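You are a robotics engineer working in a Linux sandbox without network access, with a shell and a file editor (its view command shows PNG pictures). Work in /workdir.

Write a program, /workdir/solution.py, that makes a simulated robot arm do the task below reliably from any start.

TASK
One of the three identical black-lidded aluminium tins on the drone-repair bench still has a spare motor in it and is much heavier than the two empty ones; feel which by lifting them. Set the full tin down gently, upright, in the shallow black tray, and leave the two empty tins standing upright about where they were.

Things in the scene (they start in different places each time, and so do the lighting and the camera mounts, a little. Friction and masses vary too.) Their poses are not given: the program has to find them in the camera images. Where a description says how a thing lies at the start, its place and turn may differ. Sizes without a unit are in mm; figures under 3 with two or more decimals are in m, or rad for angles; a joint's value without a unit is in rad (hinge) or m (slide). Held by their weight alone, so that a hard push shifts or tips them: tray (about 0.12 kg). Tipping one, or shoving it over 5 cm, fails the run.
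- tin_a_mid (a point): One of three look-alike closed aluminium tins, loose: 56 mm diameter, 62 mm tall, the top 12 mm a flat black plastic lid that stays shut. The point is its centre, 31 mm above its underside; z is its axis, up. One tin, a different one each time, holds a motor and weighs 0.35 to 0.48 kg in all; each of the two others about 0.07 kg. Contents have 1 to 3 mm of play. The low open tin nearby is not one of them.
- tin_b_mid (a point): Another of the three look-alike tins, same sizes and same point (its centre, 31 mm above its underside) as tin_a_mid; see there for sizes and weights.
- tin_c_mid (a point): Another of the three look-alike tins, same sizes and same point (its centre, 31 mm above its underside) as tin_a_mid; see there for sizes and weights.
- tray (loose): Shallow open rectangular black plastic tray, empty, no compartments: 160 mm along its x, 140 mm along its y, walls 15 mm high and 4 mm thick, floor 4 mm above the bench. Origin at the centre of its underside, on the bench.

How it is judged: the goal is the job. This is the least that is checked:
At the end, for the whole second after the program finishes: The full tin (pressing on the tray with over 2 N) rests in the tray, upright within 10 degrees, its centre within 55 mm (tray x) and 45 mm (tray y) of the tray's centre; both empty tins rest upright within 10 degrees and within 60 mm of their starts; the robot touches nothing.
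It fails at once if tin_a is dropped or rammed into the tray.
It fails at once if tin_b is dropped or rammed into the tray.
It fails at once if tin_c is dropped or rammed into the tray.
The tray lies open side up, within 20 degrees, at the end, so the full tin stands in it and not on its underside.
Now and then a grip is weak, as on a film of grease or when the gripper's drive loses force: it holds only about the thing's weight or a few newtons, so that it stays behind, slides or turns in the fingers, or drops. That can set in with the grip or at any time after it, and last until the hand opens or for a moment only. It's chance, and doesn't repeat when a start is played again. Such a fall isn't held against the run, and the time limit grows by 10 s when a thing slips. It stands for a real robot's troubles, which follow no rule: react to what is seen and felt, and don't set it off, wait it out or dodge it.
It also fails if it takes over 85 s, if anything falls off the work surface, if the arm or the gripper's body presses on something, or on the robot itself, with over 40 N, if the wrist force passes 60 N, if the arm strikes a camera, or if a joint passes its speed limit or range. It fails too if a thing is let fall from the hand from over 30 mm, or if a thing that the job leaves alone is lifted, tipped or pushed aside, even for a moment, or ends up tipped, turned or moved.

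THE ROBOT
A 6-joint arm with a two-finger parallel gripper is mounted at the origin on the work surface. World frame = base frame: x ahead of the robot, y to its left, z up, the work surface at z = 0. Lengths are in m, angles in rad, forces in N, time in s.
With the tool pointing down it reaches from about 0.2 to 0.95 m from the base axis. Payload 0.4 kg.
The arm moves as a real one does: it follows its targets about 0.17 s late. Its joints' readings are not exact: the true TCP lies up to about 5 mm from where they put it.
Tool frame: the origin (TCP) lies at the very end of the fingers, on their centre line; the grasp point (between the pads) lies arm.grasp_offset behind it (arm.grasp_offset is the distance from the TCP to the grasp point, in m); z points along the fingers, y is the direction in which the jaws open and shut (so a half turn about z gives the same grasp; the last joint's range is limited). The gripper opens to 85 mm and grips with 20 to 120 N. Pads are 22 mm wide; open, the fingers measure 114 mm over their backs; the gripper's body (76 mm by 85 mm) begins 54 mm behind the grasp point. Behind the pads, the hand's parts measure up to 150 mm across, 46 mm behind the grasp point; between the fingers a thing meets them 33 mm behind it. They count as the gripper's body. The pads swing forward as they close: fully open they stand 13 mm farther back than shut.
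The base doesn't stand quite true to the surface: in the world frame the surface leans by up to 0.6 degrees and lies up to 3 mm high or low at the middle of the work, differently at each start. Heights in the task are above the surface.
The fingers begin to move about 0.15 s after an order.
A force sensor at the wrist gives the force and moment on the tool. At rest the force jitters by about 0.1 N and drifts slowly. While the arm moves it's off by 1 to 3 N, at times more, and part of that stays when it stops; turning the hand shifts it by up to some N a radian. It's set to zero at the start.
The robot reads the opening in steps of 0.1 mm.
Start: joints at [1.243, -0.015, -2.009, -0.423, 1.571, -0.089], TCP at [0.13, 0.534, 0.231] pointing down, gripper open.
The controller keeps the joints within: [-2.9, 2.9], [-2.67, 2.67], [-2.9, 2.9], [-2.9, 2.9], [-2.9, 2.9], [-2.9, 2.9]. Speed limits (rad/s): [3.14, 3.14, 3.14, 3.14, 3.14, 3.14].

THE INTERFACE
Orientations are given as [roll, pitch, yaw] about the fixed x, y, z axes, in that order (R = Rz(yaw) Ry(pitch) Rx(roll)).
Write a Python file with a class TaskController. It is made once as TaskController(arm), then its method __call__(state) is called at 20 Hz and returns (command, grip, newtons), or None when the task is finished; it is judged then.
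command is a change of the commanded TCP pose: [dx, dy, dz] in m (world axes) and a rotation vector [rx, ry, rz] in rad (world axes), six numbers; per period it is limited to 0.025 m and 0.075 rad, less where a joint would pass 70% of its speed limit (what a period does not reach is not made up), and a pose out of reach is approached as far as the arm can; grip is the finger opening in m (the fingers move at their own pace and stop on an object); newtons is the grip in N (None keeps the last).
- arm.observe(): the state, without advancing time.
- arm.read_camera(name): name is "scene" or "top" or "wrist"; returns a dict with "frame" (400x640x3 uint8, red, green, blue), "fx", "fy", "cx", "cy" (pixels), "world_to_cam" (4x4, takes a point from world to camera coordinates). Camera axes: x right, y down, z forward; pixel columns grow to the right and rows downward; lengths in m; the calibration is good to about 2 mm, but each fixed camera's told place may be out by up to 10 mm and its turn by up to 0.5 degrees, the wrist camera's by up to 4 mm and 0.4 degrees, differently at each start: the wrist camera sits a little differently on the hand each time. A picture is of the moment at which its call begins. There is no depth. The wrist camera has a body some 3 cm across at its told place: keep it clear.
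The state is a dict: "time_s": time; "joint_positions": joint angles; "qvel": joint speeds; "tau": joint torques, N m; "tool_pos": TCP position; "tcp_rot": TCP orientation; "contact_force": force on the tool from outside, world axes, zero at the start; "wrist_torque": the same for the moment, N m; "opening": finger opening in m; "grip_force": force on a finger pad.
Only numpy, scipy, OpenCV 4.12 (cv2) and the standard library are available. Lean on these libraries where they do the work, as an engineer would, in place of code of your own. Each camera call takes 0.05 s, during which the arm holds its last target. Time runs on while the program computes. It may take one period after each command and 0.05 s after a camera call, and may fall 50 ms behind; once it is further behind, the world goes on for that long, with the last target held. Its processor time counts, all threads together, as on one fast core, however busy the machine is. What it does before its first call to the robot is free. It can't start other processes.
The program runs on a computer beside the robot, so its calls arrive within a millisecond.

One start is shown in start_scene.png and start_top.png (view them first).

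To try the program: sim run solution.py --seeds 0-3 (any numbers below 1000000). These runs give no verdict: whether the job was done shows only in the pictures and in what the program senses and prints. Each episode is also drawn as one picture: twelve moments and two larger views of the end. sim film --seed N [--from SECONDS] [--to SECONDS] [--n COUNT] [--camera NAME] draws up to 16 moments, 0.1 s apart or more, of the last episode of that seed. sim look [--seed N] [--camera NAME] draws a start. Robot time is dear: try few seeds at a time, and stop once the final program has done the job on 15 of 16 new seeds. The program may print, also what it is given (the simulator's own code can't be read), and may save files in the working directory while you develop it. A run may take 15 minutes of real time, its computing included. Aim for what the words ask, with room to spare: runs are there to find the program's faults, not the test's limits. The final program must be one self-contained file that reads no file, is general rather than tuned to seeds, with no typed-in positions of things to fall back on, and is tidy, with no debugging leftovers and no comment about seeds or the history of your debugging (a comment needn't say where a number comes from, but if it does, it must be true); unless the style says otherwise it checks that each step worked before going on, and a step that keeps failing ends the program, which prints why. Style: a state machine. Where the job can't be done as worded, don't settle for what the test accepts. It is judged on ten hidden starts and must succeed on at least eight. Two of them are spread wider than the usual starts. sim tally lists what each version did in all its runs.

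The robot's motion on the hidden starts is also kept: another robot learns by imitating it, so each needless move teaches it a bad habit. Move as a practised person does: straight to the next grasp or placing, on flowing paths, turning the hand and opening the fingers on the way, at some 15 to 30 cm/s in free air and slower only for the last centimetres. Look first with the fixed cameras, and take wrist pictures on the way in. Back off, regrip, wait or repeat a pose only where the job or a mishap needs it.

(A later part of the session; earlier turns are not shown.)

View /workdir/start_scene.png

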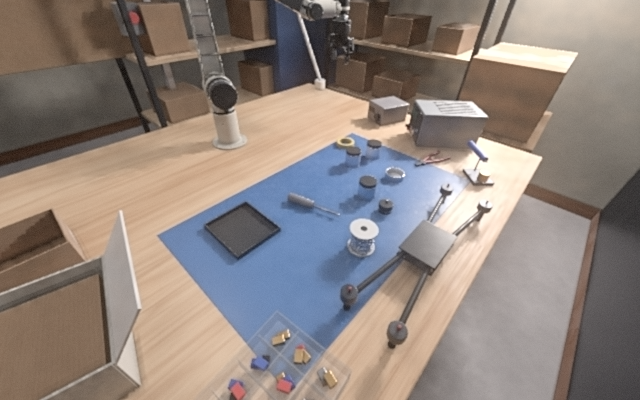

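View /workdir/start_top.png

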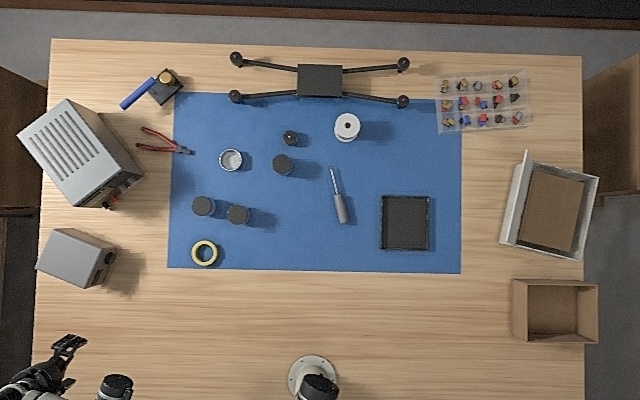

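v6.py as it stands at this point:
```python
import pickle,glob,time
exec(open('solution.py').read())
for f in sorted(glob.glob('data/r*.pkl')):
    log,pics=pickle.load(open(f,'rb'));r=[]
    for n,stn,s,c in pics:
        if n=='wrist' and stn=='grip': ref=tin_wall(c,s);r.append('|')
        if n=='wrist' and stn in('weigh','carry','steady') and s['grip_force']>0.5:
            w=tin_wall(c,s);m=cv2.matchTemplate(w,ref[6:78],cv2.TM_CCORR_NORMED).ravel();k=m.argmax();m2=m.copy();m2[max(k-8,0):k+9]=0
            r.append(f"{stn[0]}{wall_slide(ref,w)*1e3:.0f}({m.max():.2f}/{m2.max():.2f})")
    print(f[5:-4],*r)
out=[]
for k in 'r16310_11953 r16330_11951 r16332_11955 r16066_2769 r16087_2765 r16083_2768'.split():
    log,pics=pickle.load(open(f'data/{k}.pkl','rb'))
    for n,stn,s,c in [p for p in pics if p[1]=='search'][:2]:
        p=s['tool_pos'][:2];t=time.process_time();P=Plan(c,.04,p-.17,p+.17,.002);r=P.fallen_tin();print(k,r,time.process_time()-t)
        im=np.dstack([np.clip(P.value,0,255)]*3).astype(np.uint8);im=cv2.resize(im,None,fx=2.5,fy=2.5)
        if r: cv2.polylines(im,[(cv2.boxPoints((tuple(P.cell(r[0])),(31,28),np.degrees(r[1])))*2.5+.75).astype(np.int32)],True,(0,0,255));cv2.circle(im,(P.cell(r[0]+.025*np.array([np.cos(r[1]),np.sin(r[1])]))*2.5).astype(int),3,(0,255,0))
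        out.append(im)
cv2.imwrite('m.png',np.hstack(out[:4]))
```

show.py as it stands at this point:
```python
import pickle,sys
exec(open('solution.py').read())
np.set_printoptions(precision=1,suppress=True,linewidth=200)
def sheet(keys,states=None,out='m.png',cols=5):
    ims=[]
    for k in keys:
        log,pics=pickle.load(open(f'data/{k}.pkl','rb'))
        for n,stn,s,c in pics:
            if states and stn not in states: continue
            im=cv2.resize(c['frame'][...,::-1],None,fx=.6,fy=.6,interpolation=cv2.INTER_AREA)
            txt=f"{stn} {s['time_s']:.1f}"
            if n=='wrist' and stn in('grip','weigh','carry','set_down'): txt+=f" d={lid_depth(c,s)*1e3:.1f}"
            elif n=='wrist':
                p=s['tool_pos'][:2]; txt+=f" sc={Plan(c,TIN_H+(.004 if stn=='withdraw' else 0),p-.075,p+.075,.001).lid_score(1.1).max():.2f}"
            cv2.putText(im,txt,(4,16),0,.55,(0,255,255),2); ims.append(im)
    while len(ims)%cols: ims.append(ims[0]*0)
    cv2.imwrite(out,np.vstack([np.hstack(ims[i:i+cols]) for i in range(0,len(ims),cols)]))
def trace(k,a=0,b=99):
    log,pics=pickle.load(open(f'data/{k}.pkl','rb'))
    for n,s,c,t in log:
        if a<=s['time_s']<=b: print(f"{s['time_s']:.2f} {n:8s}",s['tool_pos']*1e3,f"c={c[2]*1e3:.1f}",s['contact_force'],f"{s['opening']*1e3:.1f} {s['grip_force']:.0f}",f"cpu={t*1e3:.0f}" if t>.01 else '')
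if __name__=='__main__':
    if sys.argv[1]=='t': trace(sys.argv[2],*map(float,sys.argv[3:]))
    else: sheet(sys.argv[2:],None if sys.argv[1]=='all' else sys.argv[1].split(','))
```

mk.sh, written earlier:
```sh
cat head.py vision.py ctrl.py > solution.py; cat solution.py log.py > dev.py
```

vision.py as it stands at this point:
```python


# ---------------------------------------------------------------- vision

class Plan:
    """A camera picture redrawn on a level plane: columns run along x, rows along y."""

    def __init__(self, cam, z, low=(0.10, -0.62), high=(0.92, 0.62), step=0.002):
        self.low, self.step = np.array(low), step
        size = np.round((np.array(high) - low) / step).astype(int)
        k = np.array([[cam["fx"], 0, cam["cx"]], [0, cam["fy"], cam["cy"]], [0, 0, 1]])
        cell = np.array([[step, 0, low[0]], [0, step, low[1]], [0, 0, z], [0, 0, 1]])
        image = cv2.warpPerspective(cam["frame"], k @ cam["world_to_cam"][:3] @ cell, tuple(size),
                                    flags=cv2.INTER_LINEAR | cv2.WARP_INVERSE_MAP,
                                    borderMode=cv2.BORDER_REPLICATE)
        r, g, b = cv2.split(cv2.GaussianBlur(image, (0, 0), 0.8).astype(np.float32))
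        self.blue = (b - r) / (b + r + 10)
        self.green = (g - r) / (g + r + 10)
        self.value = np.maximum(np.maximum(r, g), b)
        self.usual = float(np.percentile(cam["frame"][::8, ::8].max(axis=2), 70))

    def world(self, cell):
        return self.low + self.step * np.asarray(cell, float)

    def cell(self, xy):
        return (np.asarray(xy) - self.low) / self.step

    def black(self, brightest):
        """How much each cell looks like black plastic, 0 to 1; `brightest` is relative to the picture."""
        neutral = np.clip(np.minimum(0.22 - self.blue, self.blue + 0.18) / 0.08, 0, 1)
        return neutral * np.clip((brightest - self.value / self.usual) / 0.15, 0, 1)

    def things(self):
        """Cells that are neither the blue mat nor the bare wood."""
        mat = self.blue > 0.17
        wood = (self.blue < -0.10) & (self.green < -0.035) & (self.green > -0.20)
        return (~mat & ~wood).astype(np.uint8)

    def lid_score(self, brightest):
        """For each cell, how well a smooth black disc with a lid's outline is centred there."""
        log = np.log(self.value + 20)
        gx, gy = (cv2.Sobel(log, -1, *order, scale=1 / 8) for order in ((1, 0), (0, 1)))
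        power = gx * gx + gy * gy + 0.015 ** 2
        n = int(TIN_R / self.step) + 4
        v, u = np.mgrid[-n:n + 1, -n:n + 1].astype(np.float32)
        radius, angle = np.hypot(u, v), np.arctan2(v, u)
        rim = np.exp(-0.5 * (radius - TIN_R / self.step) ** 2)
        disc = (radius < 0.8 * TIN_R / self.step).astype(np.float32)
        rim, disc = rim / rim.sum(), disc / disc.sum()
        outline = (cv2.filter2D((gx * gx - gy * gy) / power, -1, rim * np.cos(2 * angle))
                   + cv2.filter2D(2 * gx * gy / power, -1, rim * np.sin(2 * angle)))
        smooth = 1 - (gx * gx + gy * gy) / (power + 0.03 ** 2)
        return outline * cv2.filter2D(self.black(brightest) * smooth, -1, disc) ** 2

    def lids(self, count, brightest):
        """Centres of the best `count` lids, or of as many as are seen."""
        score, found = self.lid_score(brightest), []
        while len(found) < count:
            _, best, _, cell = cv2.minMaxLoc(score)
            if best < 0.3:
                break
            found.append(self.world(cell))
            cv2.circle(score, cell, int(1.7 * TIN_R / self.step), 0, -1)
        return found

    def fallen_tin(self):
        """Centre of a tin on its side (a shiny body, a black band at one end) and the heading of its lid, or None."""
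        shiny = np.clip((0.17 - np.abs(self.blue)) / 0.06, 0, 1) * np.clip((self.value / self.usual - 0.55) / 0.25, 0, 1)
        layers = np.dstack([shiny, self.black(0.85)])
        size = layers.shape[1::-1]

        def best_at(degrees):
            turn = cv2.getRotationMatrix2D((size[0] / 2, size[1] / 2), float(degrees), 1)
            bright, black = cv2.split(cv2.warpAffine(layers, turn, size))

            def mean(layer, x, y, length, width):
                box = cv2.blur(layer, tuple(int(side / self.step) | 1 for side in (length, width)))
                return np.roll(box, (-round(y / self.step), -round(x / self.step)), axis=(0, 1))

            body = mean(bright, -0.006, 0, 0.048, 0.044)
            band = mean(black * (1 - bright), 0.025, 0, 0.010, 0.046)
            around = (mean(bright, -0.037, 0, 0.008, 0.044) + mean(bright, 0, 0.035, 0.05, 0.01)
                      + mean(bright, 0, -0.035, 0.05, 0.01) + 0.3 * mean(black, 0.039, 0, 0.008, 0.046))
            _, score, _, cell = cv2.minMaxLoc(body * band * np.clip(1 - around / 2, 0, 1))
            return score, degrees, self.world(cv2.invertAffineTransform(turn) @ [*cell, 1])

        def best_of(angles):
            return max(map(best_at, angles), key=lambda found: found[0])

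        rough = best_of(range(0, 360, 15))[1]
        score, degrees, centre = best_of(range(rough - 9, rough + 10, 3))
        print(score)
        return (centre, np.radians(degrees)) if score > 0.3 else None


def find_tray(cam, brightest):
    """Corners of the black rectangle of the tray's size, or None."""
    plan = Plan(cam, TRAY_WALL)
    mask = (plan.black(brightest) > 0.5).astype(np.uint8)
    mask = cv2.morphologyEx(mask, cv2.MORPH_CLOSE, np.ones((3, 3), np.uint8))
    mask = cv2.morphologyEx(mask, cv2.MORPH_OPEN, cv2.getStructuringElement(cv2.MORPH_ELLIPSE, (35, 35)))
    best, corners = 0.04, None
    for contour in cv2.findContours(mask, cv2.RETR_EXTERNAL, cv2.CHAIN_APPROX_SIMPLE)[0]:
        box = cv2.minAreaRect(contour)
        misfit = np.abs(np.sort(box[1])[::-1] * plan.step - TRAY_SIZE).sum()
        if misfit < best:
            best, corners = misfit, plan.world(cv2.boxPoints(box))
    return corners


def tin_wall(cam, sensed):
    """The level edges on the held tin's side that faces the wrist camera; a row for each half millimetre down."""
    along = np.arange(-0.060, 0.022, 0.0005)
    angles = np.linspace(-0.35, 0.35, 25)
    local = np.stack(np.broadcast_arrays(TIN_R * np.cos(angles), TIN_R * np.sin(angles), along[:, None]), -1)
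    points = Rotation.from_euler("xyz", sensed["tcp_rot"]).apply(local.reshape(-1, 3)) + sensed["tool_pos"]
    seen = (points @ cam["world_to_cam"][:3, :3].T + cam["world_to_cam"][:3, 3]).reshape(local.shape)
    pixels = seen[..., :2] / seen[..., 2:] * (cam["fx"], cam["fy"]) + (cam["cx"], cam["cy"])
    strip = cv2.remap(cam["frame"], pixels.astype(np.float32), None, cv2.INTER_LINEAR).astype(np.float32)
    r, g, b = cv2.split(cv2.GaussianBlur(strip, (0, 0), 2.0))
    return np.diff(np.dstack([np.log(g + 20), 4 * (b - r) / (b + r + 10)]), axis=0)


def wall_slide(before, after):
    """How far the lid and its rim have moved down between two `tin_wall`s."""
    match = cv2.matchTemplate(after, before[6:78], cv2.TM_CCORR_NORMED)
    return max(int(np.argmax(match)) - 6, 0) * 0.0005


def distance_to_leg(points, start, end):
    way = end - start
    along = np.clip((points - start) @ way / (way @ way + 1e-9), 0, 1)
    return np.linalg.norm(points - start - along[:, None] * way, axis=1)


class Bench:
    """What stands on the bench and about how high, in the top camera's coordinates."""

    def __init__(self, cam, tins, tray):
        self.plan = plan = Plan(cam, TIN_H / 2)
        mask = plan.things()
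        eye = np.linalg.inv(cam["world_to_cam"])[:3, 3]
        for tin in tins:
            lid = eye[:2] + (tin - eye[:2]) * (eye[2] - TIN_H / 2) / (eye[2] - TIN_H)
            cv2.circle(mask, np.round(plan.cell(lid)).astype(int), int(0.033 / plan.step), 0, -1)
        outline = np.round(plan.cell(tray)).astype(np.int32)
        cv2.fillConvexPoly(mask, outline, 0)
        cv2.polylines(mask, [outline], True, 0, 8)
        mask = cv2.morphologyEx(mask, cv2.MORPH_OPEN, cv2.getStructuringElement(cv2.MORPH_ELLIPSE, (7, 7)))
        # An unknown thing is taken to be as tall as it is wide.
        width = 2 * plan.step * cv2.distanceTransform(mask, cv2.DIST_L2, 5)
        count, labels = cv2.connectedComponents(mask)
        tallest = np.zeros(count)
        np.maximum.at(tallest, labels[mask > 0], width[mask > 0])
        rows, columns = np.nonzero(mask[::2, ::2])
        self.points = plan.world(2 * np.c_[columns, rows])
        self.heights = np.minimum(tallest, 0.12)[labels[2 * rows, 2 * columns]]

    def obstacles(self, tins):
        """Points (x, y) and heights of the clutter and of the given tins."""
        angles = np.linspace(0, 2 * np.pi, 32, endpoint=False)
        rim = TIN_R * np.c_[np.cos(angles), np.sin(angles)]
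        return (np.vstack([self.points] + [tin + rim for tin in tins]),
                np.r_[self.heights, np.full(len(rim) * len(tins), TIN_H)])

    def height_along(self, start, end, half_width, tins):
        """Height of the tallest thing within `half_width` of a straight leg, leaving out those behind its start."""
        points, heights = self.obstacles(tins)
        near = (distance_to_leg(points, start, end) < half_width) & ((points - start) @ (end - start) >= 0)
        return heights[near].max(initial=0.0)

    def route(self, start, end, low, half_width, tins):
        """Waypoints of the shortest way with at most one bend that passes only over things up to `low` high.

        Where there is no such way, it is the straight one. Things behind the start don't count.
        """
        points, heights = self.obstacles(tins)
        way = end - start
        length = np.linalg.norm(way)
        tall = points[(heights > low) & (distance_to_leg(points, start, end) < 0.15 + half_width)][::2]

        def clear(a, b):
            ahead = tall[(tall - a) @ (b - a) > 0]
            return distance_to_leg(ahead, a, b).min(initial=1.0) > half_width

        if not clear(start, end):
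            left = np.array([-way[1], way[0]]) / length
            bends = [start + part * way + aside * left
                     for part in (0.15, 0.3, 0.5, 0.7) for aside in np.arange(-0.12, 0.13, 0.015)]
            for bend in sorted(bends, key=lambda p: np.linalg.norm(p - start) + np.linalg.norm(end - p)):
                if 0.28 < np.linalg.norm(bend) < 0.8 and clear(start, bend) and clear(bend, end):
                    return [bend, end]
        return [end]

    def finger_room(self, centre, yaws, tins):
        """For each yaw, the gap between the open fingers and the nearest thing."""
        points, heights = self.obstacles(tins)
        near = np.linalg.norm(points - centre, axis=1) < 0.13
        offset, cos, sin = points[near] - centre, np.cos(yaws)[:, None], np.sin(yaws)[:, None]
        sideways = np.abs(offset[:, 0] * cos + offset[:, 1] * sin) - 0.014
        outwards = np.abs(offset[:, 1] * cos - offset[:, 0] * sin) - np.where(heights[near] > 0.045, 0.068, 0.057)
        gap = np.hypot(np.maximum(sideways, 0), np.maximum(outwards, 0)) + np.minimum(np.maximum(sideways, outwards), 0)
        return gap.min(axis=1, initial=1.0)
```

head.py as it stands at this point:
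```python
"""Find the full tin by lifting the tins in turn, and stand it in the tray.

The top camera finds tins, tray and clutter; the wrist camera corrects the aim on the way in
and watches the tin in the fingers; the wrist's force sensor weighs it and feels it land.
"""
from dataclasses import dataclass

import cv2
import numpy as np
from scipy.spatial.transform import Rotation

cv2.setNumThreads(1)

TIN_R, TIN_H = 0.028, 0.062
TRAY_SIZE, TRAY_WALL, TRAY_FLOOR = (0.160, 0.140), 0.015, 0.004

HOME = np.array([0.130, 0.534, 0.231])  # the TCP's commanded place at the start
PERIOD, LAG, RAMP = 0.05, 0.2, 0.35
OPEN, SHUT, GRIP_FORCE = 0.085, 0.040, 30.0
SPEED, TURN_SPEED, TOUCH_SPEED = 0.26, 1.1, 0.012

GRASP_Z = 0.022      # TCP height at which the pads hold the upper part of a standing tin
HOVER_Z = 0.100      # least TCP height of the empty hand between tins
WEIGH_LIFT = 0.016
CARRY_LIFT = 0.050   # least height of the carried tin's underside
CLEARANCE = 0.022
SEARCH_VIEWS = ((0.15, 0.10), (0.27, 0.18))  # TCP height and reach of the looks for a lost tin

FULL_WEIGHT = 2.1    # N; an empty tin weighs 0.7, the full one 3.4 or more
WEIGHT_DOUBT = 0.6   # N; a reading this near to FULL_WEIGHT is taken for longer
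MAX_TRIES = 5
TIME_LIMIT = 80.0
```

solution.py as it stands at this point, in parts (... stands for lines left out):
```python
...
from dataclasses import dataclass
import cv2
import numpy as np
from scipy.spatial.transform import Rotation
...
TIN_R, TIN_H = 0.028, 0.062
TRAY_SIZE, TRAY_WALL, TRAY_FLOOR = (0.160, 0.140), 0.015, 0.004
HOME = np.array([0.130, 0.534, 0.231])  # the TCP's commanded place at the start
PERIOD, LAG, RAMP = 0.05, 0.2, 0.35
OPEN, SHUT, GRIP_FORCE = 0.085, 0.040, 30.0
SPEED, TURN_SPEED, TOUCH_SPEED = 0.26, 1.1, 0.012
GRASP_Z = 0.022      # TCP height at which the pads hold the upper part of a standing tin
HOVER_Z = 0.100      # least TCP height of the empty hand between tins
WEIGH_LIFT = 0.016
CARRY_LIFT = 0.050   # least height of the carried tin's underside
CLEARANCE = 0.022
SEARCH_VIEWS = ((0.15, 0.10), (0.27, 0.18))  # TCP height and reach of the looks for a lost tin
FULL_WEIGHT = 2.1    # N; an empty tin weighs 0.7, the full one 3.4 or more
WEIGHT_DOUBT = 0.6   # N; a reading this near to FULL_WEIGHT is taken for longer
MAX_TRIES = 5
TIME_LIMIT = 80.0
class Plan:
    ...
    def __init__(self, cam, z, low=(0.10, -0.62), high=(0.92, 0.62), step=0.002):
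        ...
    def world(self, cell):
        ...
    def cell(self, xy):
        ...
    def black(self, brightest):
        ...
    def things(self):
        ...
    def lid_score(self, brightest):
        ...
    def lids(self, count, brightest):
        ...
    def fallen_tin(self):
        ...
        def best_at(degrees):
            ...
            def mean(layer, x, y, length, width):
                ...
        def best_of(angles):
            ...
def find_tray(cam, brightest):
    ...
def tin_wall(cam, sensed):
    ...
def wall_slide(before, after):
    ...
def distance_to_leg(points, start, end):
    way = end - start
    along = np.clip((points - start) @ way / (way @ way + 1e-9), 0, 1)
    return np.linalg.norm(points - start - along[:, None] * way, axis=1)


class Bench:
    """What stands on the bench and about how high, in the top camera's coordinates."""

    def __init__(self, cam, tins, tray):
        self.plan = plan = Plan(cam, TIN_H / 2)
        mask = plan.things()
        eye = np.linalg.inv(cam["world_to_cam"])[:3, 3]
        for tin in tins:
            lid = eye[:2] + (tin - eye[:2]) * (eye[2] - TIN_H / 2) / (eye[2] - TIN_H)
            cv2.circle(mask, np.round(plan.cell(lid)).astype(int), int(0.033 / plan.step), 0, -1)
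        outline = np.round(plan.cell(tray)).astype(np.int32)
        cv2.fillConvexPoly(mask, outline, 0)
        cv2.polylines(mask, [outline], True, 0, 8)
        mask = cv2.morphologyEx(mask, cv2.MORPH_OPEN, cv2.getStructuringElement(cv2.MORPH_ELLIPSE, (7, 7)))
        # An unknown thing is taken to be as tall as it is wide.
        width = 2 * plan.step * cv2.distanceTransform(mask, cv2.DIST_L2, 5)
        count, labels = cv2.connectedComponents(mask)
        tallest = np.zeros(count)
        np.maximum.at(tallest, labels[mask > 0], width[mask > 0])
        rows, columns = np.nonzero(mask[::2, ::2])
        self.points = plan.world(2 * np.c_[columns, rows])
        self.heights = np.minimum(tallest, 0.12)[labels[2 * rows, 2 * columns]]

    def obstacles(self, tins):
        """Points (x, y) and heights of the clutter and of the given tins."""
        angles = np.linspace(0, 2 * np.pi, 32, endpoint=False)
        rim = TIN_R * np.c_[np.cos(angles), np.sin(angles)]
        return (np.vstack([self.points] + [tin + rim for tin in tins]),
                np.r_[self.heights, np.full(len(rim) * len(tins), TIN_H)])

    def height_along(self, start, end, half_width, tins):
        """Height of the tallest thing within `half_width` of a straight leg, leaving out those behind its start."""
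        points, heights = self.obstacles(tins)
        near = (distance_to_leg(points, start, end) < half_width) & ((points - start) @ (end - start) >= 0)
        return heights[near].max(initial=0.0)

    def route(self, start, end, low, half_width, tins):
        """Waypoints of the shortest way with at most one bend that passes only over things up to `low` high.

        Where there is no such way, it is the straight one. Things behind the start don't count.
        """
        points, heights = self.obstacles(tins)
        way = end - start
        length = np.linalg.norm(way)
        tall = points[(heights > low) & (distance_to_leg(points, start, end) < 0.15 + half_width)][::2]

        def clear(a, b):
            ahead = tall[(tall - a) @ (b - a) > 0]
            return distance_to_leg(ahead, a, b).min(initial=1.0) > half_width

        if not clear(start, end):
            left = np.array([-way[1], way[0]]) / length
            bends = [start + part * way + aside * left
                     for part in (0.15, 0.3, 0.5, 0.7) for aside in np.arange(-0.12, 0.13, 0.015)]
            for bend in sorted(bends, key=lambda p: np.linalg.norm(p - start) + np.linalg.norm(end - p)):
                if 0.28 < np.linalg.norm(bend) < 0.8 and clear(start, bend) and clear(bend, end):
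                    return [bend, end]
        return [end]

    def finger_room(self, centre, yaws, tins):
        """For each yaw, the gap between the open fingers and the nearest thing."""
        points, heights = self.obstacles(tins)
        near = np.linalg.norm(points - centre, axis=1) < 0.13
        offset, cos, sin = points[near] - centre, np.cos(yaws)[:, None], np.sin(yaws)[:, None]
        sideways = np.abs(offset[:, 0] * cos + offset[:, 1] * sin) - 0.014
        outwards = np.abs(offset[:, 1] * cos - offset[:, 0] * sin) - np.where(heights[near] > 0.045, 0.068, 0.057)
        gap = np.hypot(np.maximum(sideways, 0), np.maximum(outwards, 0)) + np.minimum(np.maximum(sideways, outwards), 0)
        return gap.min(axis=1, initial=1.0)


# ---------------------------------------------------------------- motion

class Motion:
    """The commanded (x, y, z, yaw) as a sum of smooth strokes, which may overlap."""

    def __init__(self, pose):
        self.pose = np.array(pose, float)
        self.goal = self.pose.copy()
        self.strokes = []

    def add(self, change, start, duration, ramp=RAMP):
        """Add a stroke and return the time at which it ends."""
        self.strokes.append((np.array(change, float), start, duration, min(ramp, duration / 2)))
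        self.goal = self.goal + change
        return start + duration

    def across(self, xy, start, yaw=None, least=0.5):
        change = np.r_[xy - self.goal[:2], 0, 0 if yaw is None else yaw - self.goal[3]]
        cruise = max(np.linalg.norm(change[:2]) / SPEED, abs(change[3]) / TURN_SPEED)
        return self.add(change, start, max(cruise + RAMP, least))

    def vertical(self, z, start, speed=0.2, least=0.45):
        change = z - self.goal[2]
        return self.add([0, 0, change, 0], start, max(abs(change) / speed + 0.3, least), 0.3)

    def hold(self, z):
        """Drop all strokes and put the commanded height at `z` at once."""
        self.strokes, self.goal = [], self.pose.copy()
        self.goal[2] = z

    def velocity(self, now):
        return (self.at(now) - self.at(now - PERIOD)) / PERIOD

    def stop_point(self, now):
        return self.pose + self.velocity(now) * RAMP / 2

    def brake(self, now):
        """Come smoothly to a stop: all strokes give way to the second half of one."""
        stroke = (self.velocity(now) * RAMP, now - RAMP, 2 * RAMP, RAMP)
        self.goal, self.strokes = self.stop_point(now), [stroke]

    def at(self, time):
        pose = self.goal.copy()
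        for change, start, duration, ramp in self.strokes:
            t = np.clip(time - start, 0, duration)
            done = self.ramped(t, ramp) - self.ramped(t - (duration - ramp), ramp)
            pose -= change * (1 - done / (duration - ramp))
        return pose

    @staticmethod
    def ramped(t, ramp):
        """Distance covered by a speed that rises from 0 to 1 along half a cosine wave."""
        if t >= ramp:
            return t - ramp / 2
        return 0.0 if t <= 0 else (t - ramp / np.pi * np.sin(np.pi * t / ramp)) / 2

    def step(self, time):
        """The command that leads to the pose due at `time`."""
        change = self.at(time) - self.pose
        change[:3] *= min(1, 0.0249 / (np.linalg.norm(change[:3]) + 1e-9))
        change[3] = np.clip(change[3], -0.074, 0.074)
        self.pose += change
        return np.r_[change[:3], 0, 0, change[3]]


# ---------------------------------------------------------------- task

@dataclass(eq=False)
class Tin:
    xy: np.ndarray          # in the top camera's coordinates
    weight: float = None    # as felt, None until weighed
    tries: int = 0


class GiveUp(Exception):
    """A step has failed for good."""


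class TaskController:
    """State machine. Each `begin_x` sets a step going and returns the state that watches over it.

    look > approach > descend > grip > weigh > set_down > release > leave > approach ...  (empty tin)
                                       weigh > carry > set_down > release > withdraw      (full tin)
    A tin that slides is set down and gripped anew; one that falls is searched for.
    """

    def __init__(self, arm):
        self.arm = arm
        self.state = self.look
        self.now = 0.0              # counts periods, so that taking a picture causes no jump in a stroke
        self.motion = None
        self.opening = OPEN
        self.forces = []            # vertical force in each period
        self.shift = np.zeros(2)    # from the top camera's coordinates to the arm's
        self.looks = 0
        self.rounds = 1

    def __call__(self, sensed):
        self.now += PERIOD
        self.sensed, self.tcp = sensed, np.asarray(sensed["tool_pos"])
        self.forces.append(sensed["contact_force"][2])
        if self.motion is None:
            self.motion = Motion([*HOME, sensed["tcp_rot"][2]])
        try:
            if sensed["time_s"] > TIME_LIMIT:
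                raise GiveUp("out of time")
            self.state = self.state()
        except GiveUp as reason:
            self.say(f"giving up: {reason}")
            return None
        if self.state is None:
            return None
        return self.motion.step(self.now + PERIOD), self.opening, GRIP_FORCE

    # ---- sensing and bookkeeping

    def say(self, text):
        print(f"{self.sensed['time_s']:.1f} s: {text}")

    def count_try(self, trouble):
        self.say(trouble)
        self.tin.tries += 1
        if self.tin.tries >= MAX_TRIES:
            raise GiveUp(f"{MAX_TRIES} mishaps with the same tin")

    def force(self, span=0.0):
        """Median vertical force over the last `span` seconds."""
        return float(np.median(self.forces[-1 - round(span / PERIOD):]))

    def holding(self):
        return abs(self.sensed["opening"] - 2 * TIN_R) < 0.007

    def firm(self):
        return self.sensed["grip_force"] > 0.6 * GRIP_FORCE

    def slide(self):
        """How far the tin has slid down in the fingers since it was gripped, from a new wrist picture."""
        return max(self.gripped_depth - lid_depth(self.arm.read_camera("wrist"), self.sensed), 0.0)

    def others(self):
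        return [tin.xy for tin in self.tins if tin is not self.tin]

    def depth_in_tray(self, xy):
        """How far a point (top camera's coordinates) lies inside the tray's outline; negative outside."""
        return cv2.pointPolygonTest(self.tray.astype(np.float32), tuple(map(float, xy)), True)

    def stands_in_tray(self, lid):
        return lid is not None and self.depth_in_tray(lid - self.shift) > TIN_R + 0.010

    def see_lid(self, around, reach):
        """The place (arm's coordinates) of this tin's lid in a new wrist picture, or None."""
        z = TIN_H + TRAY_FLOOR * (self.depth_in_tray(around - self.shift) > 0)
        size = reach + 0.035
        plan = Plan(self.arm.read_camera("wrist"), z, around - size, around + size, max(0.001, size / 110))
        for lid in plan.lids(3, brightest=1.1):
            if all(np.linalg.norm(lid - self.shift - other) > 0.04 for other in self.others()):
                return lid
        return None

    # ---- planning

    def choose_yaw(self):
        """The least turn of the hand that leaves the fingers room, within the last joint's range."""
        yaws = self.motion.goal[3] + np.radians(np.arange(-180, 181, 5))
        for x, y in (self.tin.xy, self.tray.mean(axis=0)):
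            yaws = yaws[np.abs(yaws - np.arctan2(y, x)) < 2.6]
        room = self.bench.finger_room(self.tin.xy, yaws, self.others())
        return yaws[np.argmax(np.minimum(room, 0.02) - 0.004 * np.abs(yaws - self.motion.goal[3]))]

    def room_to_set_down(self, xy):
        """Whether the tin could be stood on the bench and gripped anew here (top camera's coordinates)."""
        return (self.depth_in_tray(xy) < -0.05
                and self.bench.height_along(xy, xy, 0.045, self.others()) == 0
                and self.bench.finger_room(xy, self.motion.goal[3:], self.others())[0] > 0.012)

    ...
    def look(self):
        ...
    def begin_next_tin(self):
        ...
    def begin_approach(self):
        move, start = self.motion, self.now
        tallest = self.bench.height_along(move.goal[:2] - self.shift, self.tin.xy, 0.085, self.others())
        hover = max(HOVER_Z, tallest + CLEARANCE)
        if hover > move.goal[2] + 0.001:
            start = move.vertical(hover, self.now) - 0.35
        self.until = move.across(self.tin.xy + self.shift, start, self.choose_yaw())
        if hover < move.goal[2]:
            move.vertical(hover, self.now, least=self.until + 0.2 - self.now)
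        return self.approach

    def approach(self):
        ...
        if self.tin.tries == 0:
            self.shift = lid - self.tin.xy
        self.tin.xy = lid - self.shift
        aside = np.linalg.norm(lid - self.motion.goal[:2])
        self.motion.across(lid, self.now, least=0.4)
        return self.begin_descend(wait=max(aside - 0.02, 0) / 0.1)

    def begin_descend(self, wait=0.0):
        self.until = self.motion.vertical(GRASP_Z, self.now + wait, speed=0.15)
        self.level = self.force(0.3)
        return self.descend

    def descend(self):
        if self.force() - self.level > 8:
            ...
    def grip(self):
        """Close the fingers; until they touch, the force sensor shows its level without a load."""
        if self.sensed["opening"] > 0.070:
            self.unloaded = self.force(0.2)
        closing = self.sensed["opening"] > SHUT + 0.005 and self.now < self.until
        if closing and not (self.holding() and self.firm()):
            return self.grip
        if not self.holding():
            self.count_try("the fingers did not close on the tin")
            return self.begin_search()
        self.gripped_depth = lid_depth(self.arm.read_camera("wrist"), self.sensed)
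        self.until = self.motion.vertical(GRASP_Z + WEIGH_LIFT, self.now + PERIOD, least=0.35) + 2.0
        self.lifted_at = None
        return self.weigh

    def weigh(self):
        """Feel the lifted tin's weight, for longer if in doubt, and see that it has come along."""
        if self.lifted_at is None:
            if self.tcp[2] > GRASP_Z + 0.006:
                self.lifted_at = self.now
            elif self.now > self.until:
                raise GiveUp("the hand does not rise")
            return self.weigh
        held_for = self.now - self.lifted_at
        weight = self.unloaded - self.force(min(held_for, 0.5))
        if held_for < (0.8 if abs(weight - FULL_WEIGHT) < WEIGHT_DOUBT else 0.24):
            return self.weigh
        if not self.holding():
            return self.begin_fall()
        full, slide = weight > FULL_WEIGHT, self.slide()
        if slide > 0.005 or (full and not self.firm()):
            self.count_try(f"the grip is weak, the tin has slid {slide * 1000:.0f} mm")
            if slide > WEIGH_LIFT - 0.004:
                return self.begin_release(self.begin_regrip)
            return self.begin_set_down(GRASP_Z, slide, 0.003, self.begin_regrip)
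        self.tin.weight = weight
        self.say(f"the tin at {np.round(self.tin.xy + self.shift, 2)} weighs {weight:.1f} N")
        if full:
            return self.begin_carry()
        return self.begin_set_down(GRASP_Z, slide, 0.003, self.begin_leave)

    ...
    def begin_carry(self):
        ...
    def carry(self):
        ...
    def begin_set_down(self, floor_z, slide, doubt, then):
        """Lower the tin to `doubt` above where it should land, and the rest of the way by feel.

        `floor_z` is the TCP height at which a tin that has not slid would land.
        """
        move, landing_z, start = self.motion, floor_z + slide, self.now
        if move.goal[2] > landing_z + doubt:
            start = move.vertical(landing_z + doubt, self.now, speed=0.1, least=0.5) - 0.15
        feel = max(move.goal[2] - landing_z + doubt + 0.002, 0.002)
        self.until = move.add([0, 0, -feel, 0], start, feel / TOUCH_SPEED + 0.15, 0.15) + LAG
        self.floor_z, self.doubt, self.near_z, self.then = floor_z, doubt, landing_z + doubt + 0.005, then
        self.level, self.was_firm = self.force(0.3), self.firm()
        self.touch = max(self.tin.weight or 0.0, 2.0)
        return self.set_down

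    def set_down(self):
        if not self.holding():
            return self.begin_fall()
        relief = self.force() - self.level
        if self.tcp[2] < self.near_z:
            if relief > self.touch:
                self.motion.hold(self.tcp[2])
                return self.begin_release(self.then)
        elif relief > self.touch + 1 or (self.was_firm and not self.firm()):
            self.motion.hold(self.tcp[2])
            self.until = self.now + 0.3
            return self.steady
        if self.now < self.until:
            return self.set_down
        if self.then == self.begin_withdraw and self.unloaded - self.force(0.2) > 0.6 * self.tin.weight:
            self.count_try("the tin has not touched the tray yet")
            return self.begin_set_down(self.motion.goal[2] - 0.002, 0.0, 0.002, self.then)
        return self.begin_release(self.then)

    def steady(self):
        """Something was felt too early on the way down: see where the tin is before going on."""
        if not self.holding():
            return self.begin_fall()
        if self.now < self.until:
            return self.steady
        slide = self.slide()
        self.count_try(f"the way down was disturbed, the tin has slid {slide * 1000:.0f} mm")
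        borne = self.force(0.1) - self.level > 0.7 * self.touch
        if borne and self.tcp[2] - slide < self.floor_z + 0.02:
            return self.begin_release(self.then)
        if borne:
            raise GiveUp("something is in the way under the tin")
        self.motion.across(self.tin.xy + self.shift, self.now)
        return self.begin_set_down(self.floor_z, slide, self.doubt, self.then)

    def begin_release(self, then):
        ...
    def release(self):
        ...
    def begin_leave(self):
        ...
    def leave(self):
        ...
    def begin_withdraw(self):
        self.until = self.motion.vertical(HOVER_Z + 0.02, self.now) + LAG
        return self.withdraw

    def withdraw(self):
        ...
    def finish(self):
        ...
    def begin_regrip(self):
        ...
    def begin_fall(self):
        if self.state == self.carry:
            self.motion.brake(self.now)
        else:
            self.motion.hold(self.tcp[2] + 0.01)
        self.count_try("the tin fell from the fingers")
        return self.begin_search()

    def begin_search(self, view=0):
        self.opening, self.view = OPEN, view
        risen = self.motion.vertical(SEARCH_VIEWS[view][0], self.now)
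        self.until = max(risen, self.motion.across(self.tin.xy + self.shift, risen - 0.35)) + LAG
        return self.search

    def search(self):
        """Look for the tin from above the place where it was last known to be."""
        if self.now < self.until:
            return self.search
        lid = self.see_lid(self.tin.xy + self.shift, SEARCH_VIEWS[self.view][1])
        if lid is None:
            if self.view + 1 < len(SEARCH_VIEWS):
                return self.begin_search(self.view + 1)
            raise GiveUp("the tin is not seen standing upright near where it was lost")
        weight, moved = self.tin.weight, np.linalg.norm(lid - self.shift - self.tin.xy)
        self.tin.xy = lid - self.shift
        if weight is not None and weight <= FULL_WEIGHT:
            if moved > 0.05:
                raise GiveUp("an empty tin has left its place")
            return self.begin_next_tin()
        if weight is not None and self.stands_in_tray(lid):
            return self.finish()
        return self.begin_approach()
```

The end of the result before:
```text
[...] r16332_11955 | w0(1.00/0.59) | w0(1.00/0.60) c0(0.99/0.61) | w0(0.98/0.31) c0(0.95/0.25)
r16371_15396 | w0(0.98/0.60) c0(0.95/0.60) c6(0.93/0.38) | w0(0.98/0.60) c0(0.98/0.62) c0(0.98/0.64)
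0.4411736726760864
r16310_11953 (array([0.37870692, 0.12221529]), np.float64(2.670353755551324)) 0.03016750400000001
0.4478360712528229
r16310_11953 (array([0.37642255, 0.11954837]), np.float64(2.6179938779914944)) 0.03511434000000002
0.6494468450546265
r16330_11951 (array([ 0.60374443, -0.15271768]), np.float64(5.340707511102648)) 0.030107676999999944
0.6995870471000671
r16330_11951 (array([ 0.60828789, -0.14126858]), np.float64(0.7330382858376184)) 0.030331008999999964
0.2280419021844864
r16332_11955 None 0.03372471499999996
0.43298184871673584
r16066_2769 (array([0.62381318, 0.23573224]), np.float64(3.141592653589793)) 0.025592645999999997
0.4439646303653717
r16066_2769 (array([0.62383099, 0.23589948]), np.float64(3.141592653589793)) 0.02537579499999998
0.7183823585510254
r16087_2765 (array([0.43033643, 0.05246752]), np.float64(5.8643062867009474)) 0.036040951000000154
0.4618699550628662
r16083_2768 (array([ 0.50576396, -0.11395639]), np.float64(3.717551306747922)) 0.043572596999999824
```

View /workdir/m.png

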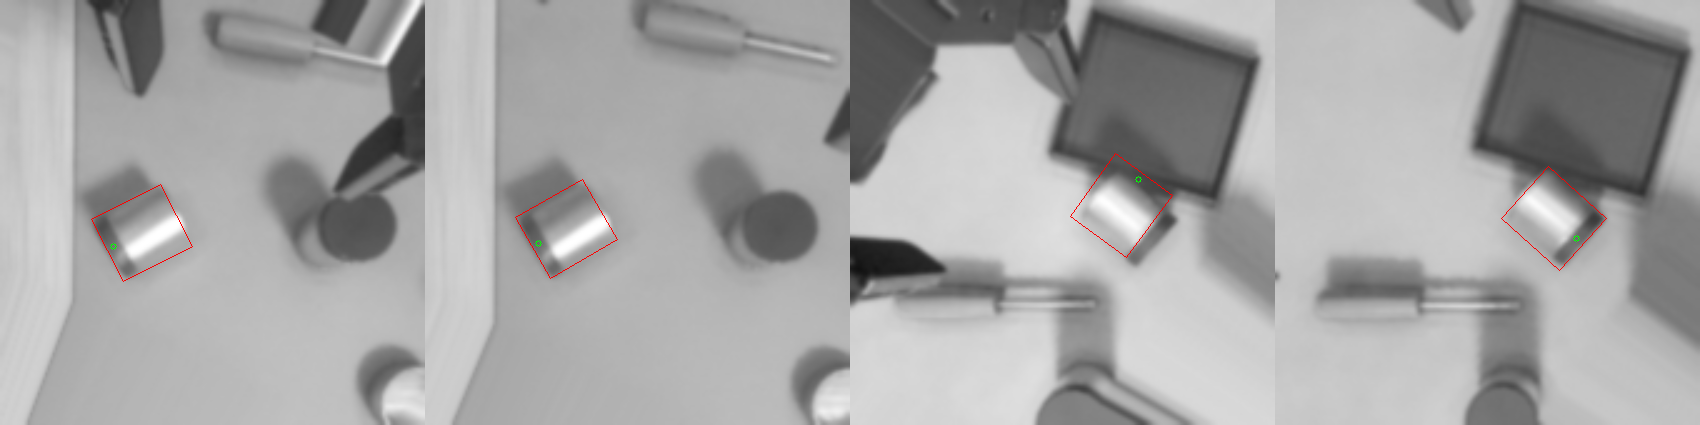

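```bash
cd /workdir; python3 - <<'E'
s=open('vision.py').read()
i=s.index("    def fallen_tin");j=s.index("        def best_of")
s=s[:i]+'''    def fallen_tin(self):
        """Centre of a tin on its side (a shiny body, a black band at one end) and the heading of its lid, or None."""
        grey = np.clip((0.17 - np.abs(self.blue)) / 0.06, 0, 1)
        shiny = grey * np.clip((self.value / self.usual - 0.55) / 0.25, 0, 1)
        layers = np.dstack([shiny, self.black(0.85), np.log(self.value + 20)])
        size = layers.shape[1::-1]

        def mean(layer, ahead, length, width):
            box = cv2.blur(layer, tuple(int(side / self.step) | 1 for side in (length, width)))
            return np.roll(box, -round(ahead / self.step), axis=1)

        def best_at(degrees):
            turn = cv2.getRotationMatrix2D((size[0] / 2, size[1] / 2), float(degrees), 1)
            bright, black, log = cv2.split(cv2.warpAffine(layers, turn, size, borderMode=cv2.BORDER_REPLICATE))
            gx, gy = (cv2.Sobel(log, -1, *order, scale=1 / 8) for order in ((1, 0), (0, 1)))
            edge = gx * gx / (gx * gx + 4 * gy * gy + 0.04 ** 2)
            body = mean(bright, -0.006, 0.046, 0.040) * (1 - mean(edge, -0.006, 0.032, 0.040)) ** 2
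            band = mean(black, 0.025, 0.006, 0.044) * mean(edge * (gx < 0), 0.019, 0.005, 0.040)
            ends = 0.5 + mean(edge, 0.031, 0.005, 0.040) + mean(edge, -0.031, 0.005, 0.040)
            _, score, _, cell = cv2.minMaxLoc(body * band * ends)
            return score, degrees, self.world(cv2.invertAffineTransform(turn) @ [*cell, 1])

'''+s[j:]
open('vision.py','w').write(s)
E
sh mk.sh; python3 v6.py | tail -18 | cut -c1-120; cp m.png m2.png; python3 show.py grip,weigh,carry r16087_2765
```

View /workdir/m2.png

```text
0.6251845359802246
r16310_11953 (array([0.37689096, 0.11865126]), np.float64(2.670353755551324)) 0.04074862199999996
0.6163209676742554
r16310_11953 (array([0.37585177, 0.11652218]), np.float64(2.670353755551324)) 0.040474517999999904
1.2685006856918335
r16330_11951 (array([ 0.60722844, -0.14234296]), np.float64(0.7330382858376184)) 0.03956812600000004
1.1710526943206787
r16330_11951 (array([ 0.60828789, -0.14126858]), np.float64(0.7330382858376184)) 0.029373985999999963
0.13253271579742432
r16332_11955 None 0.026184364999999987
0.3347756266593933
r16066_2769 (array([0.62588967, 0.25253418]), np.float64(3.2986722862692828)) 0.0316416719999999
0.33155569434165955
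r16066_2769 (array([0.62590747, 0.25270142]), np.float64(3.2986722862692828)) 0.026993132000000086
0.29036378860473633
r16087_2765 None 0.03928016200000006
0.3741896450519562
r16083_2768 (array([ 0.50726686, -0.11783635]), np.float64(3.6651914291880923)) 0.04774227399999997
Traceback (most recent call last):
  File "/workdir/show.py", line 24, in <module>
    else: sheet(sys.argv[2:],None if sys.argv[1]=='all' else sys.argv[1].split(','))
          ~~~~~^^^^^^^^^^^^^^^^^^^^^^^^^^^^^^^^^^^^^^^^^^^^^^^^^^^^^^^^^^^^^^^^^^^^^
  File "/workdir/show.py", line 12, in sheet
    if n=='wrist' and stn in('grip','weigh','carry','set_down'): txt+=f" d={lid_depth(c,s)*1e3:.1f}"
                                                                            ^^^^^^^^^
NameError: name 'lid_depth' is not defined
```

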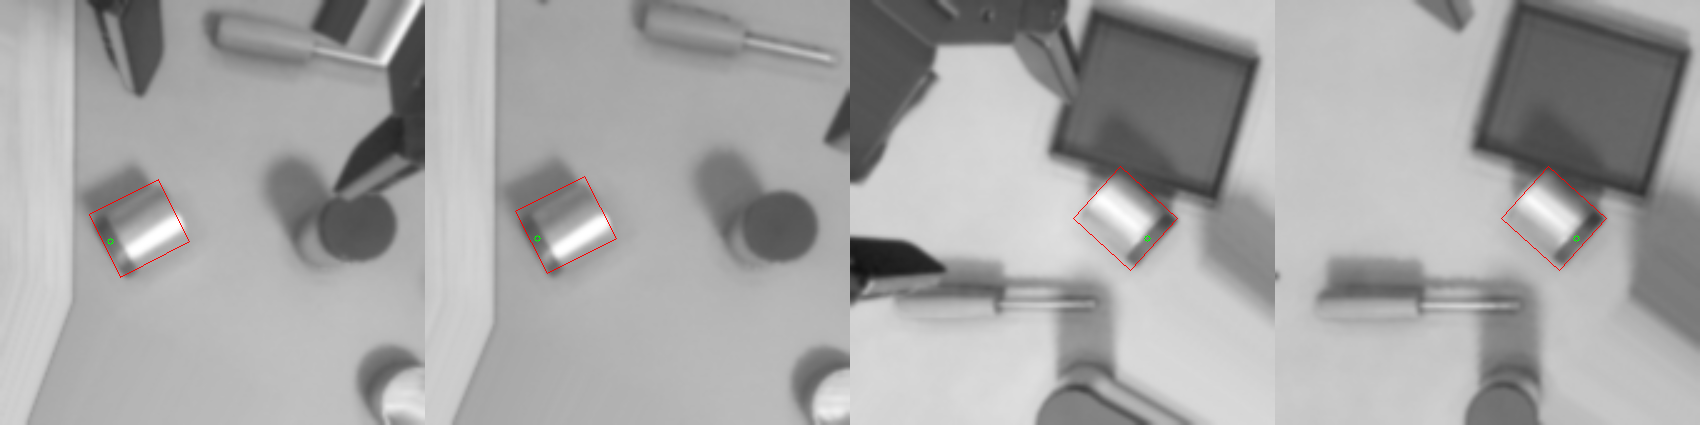

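```bash
cd /workdir; sed -i "s/txt+=f\" d={lid_depth(c,s)\*1e3:.1f}\"/pass/" show.py; python3 - <<'E'
import pickle
exec(open('solution.py').read())
log,pics=pickle.load(open('data/r16087_2765.pkl','rb'))
P=[p for p in pics if p[1] in('grip','weigh','carry')][-4:]
a=np.hstack([c['frame'][150:,130:450,::-1] for n,t,s,c in P])
b=np.hstack([cv2.resize(np.clip(128+np.hstack(cv2.split(tin_wall(c,s)))*1200,0,255).astype(np.uint8),(320,326)) for n,t,s,c in P])
cv2.imwrite('m.png',np.vstack([a,np.dstack([b]*3)]))
E
```

View /workdir/m.png

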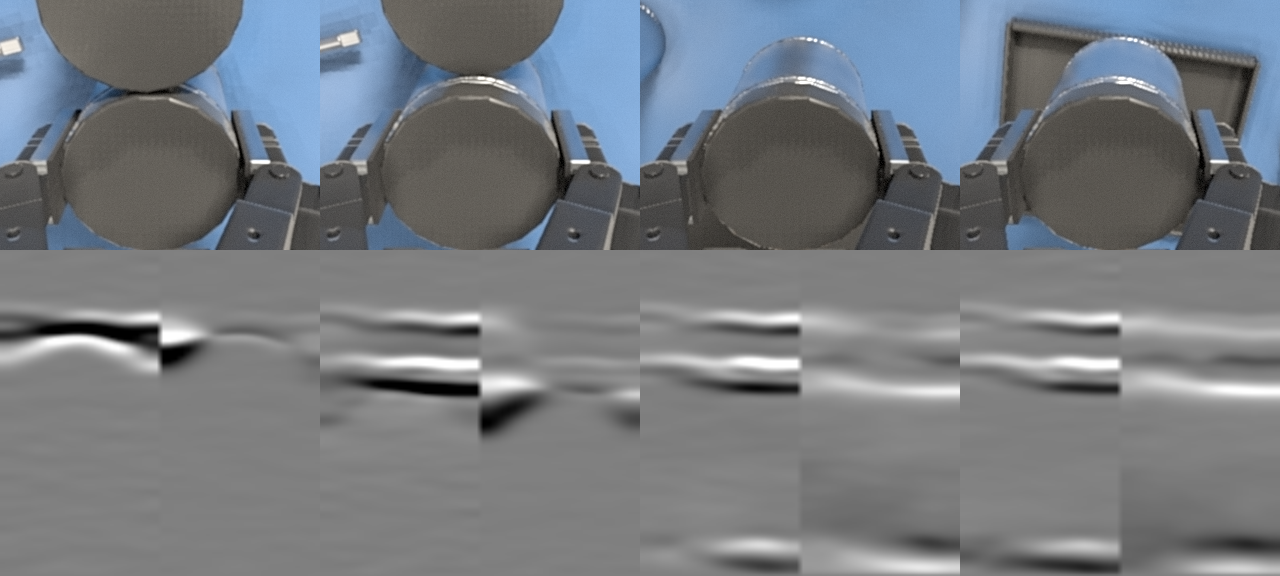

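```bash
cd /workdir; python3 - <<'E'
def between(a,b,new):
    global s
    i=s.index(a);j=s.index(b,i); s=s[:i]+new+s[j:]
def rep(a,b):
    global s
    assert a in s,a
    s=s.replace(a,b)
s=open('vision.py').read()
between('        image = cv2.warpPerspective','        r, g, b = cv2.split(cv2.GaussianBlur(image','''        warp = dict(M=k @ cam["world_to_cam"][:3] @ cell, dsize=tuple(size), flags=cv2.INTER_LINEAR | cv2.WARP_INVERSE_MAP)
        image = cv2.warpPerspective(cam["frame"], borderMode=cv2.BORDER_REPLICATE, **warp)
        self.seen = cv2.warpPerspective(np.ones(cam["frame"].shape[:2], np.uint8), **warp)
''')
rep("grey = np.clip((0.17","grey = self.seen * np.clip((0.17")
rep("        print(score)\n","")
rep("if score > 0.3 else None","if score > 0.35 else None")
i=s.index("    def finger_room")
s=s[:i]+'''    def room(self, centre, yaws, tins, above, ahead, half_width):
        """For each yaw, the gap between a rectangle turned about `centre` and the things taller than `above`.

        The rectangle reaches from ahead[0] to ahead[1] along the yaw's heading.
        """
        points, heights = self.obstacles(tins)
        x, y = (points[(heights > above) & (np.linalg.norm(points - centre, axis=1) < 0.22)] - centre).T
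        cos, sin = np.cos(yaws)[:, None], np.sin(yaws)[:, None]
        along = np.abs(x * cos + y * sin - np.mean(ahead)) - np.ptp(ahead) / 2
        aside = np.abs(y * cos - x * sin) - half_width
        gap = np.hypot(np.maximum(along, 0), np.maximum(aside, 0)) + np.minimum(np.maximum(along, aside), 0)
        return gap.min(axis=1, initial=1.0)

    def finger_room(self, centre, yaws, tins):
        """Room for the open fingers, whose upper links stand out farther."""
        return np.minimum(self.room(centre, yaws, tins, 0.0, (-0.014, 0.014), 0.057),
                          self.room(centre, yaws, tins, 0.045, (-0.014, 0.014), 0.068))

    def leaning_room(self, centre, yaws, pitch, tins):
        """Room for the leaning hand; with a positive pitch its camera is underneath."""
        return self.room(centre, yaws, tins, 0.035, (0.0, 0.155) if pitch > 0 else (-0.10, 0.0), 0.06)
'''
open('vision.py','w').write(s)

s=open('ctrl.py').read()
rep("The commanded (x, y, z, yaw) as a sum of smooth strokes, which may overlap.",'''The commanded (x, y, z, yaw, pitch) as a sum of smooth strokes, which may overlap.

    At zero pitch the hand points down; a positive pitch leans its body towards the yaw's heading.
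    ''')
between("    def across","    def vertical",'''    def across(self, xy, start, yaw=None, pitch=None, least=0.5):
        change = np.r_[xy - self.goal[:2], 0,
                       0 if yaw is None else yaw - self.goal[3], 0 if pitch is None else pitch - self.goal[4]]
        cruise = max(np.linalg.norm(change[:2]) / SPEED, np.linalg.norm(change[3:]) / TURN_SPEED)
        return self.add(change, start, max(cruise + RAMP, least))

''')
rep("[0, 0, change, 0]","[0, 0, change, 0, 0]");rep("[0, 0, -feel, 0]","[0, 0, -feel, 0, 0]")
between("        change[3] = np.clip","\n\n# ---------------------------------------------------------------- task",'''        change[3:] *= min(1, 0.074 / (np.linalg.norm(change[3:]) + 1e-9))
        before = Rotation.from_euler("ZY", self.pose[3:])
        self.pose += change
        return np.r_[change[:3], (Rotation.from_euler("ZY", self.pose[3:]) * before.inv()).as_rotvec()]
''')
rep('sensed["tcp_rot"][2]])','sensed["tcp_rot"][2], 0.0])')
between("    def slide(self)","    def others",'''    def leaning(self):
        return abs(self.motion.goal[4]) > 0.1

    def slide(self, renew=False):
        """How far the tin has slid down in the fingers since the reference picture, which `renew` replaces."""
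        wall = tin_wall(self.arm.read_camera("wrist"), self.sensed)
        slide = wall_slide(self.wall, wall)
        if renew:
            self.wall = wall
        return slide

''')
rep('''        self.gripped_depth = lid_depth(self.arm.read_camera("wrist"), self.sensed)
''','''        if self.leaning():
            return self.begin_swing()
        self.wall = tin_wall(self.arm.read_camera("wrist"), self.sensed)
''')
rep('''        full, slide = weight > FULL_WEIGHT, self.slide()
''','''        full, slide = weight > FULL_WEIGHT, self.slide(renew=True)
        if full and self.firm() and self.tin.weight is not None:
            slide = 0.0     # the known weight hangs in the hand; after a fall a neighbour may hide the tin's wall
''')
between("    def see_lid","    # ---- planning",'''    def floor(self, xy):
        """Height of the bench or of the tray's floor under a point (arm's coordinates)."""
        return TRAY_FLOOR if self.depth_in_tray(xy - self.shift) > 0 else 0.0

    def see_lid(self, around, reach):
        """The place (arm's coordinates) of this tin's lid in a new wrist picture, or None."""
        size = reach + 0.035
        plan = Plan(self.arm.read_camera("wrist"), self.floor(around) + TIN_H,
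                    around - size, around + size, max(0.001, size / 110))
        for lid in plan.lids(3, brightest=1.1):
            if all(np.linalg.norm(lid - self.shift - other) > 0.04 for other in self.others()):
                return lid
        return None

    def see_fallen(self, around, reach):
        """Centre (arm's coordinates) and heading of a tin on its side in a new wrist picture, or None."""
        size = reach + 0.05
        return Plan(self.arm.read_camera("wrist"), self.floor(around) + 1.5 * TIN_R,
                    around - size, around + size).fallen_tin()

''')
between("    def choose_yaw","    def room_to_set_down",'''    def choose_yaw(self, room):
        """The least turn of the hand that leaves it `room(yaws)`, within the last joint's range."""
        yaws = self.motion.goal[3] + np.radians(np.arange(-270, 271, 5))
        for x, y in (self.tin.xy, self.tray.mean(axis=0)):
            yaws = yaws[np.abs(yaws - np.arctan2(y, x)) < YAW_RANGE]
        return yaws[np.argmax(np.minimum(room(yaws), 0.02) - 0.004 * np.abs(yaws - self.motion.goal[3]))]

''')
rep("        self.until = move.across(self.tin.xy + self.shift, start, self.choose_yaw())","        yaw = self.choose_yaw(lambda yaws: self.bench.finger_room(self.tin.xy, yaws, self.others()))\n        self.until = move.across(self.tin.xy + self.shift, start, yaw)")
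rep("self.motion.goal[3:], self.others())","self.motion.goal[3:4], self.others())")
rep('''    def begin_descend(self, wait=0.0):
        self.until = self.motion.vertical(GRASP_Z, self.now + wait, speed=0.15)''','''    def begin_descend(self, z=GRASP_Z, wait=0.0):
        self.until = self.motion.vertical(z, self.now + wait, speed=0.15)''')
rep("self.then == self.begin_withdraw and self.unloaded - self.force(0.2) > 0.6 * self.tin.weight:","self.then == self.begin_withdraw and self.firm() and relief < 0.5 * self.touch:")
rep("        slide = self.slide()\n        self.count_try(f\"the way","        slide = 0.0 if self.leaning() else self.slide()\n        self.count_try(f\"the way")
rep('''        self.until = self.motion.vertical(HOVER_Z + 0.02, self.now) + LAG
''','''        self.until = self.motion.vertical(HOVER_Z + 0.02, self.now) + LAG
        if self.leaning():
            self.until = self.motion.across(self.motion.goal[:2], self.until - 0.45, pitch=0.0) + LAG
''')
rep("if self.state == self.carry:","if self.state in (self.carry, self.swing):")
rep("self.motion.across(self.tin.xy + self.shift, risen - 0.35))","self.motion.across(self.tin.xy + self.shift, risen - 0.35, pitch=0.0))")
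rep('''        lid = self.see_lid(self.tin.xy + self.shift, SEARCH_VIEWS[self.view][1])
        if lid is None:
''','''        around, reach = self.tin.xy + self.shift, SEARCH_VIEWS[self.view][1]
        lid = self.see_lid(around, reach)
        if lid is None:
            fallen = self.see_fallen(around, reach)
            if fallen is not None:
                return self.begin_sight(*fallen)
''')
rep("the tin is not seen standing upright near where it was lost","the tin is not seen near where it was lost")
s+='''
    # ---- states: standing the full tin up after it has fallen over

    def begin_sight(self, centre, heading):
        """Bring the wrist camera over the lying tin, with the jaws across it."""
        if self.tin.weight is None or self.tin.weight <= FULL_WEIGHT:
            raise GiveUp("a tin that is not known to be the full one has fallen over")
        self.say("the tin lies on its side")
        self.tin.xy = centre - self.shift
        bearing = np.arctan2(centre[1], centre[0])
        yaw = bearing + wrap(heading + np.pi - bearing)     # leaning this way keeps the camera on top
        if abs(yaw - bearing) > YAW_RANGE - 0.3:
            yaw = bearing + wrap(heading - bearing)
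        self.motion.vertical(SWING_Z, self.now)
        self.until = self.motion.across(centre - 0.05 * unit(yaw), self.now, yaw) + LAG
        return self.sight

    def sight(self):
        """Aim at the lying tin, leaning the hand 45 degrees towards its lid."""
        if self.now < self.until:
            return self.sight
        fallen = self.see_fallen(self.tin.xy + self.shift, 0.04)
        if fallen is None:
            self.count_try("the lying tin is not where it was expected")
            return self.begin_search()
        centre, heading = fallen
        self.tin.xy, move = centre - self.shift, self.motion
        yaw = move.goal[3] + wrap(2 * (heading - move.goal[3])) / 2
        pitch = np.copysign(np.pi / 4, np.cos(heading - yaw))
        if min(self.bench.leaning_room(self.tin.xy, [yaw], pitch, self.others())[0],
               self.bench.finger_room(self.tin.xy, [yaw], self.others())[0]) < 0:
            raise GiveUp("there is no room to take hold of the lying tin")
        aimed = move.across(centre, self.now, yaw, pitch)
        return self.begin_descend(self.floor(centre) + LYING_GRASP_Z, wait=aimed - 0.3 - self.now)

    def begin_swing(self):
        """Lift the tin and turn it upright on the way to the tray."""
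        move, centre = self.motion, self.tray.mean(axis=0)
        pitch = -move.goal[4]
        yaw = self.choose_yaw(lambda yaws: self.bench.leaning_room(centre, yaws, pitch, self.others()))
        risen = move.vertical(SWING_Z, self.now + PERIOD)
        self.until = move.across(centre + self.shift, risen - 0.35, yaw, pitch)
        return self.swing

    def swing(self):
        if not self.holding():
            return self.begin_fall()
        self.tin.xy = self.tcp[:2] - self.shift
        if self.now < self.until - 0.1:
            return self.swing
        self.tin.xy = self.tray.mean(axis=0)
        return self.begin_set_down(TRAY_FLOOR + TIN_H / 2, 0.0, 0.014, self.begin_withdraw)
'''
rep('''class Motion:''','''def wrap(angle):
    return (angle + np.pi) % (2 * np.pi) - np.pi


def unit(heading):
    return np.array([np.cos(heading), np.sin(heading)])


class Motion:''')
rep("one that falls is searched for.","one that falls is searched for, and if it\n    lies on its side: sight > descend > grip > swing > set_down.")
open('ctrl.py','w').write(s)
s=open('head.py').read()
rep("WEIGH_LIFT =","LYING_GRASP_Z = 0.023  # the same for the leaning hand and a tin on its side\nSWING_Z = 0.130      # TCP height at which a fallen tin is sighted and turned upright\nWEIGH_LIFT =")
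rep("HOVER_Z = 0.100      # least TCP height of the empty hand between tins\n","")
rep("SWING_Z =","HOVER_Z = 0.100      # least TCP height of the empty hand between tins\nSWING_Z =")
rep("\nGRASP_Z","YAW_RANGE = 2.55     # of the hand, about the bearing from the base; the last joint stops at 2.9\n\nGRASP_Z")
open('head.py','w').write(s)
E
sh mk.sh; python3 v6.py | tail -9 | cut -c1-110;  mk(){ (cat dev.py; echo "KIND,WHERE,DELAY='$2','$3',$4"; cat inj.py) > $1.py; }
mk ia drop carry 1.1; sim run ia.py --seeds 14,4
```

```text
r16310_11953 (array([0.37689096, 0.11865126]), np.float64(2.670353755551324)) 0.02810902999999998
r16310_11953 (array([0.37585177, 0.11652218]), np.float64(2.670353755551324)) 0.023959214000000006
r16330_11951 (array([ 0.60722844, -0.14234296]), np.float64(0.7330382858376184)) 0.04566679100000015
r16330_11951 (array([ 0.60828789, -0.14126858]), np.float64(0.7330382858376184)) 0.036378467000000025
r16332_11955 None 0.03646236099999989
r16066_2769 None 0.04539346199999983
r16066_2769 None 0.038057189000000324
r16087_2765 None 0.0450724069999997
r16083_2768 (array([ 0.50726686, -0.11783635]), np.float64(3.6651914291880923)) 0.0472088829999997
seed 14: ran (20.65 s)
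  peaks (forces smoothed over 0.04 s; joint_speed as a share of its limit): {'wrist_N': 5.31, 'joint_speed': 0.63}
  printed:
    4.0 s: the tin at [0.52 0.3 ] weighs 3.9 N
    5.8 s: the tin fell from the fingers
    7.2 s: the tin lies on its side
    19.2 s: the full tin stands in the tray
    r16665_17080
seed 4: ran (19.25 s)
  peaks (forces smoothed over 0.04 s; joint_speed as a share of its limit): {'wrist_N': 4.52, 'joint_speed': 0.19}
  printed:
    4.3 s: the tin at [0.54 0.2 ] weighs 1.1 N
    8.8 s: the tin at [0.47 0.04] weighs 3.5 N
    10.5 s: the tin fell from the fingers
    14.4 s: the tin at [ 0.57 -0.15] weighs 3.8 N
    17.9 s: the full tin stands in the tray
    r16667_17081
seed 4 drawn, picture: /workdir/pics/film_46_4.png
seed 14 drawn, picture: /workdir/pics/film_46_14.png
2 run
```

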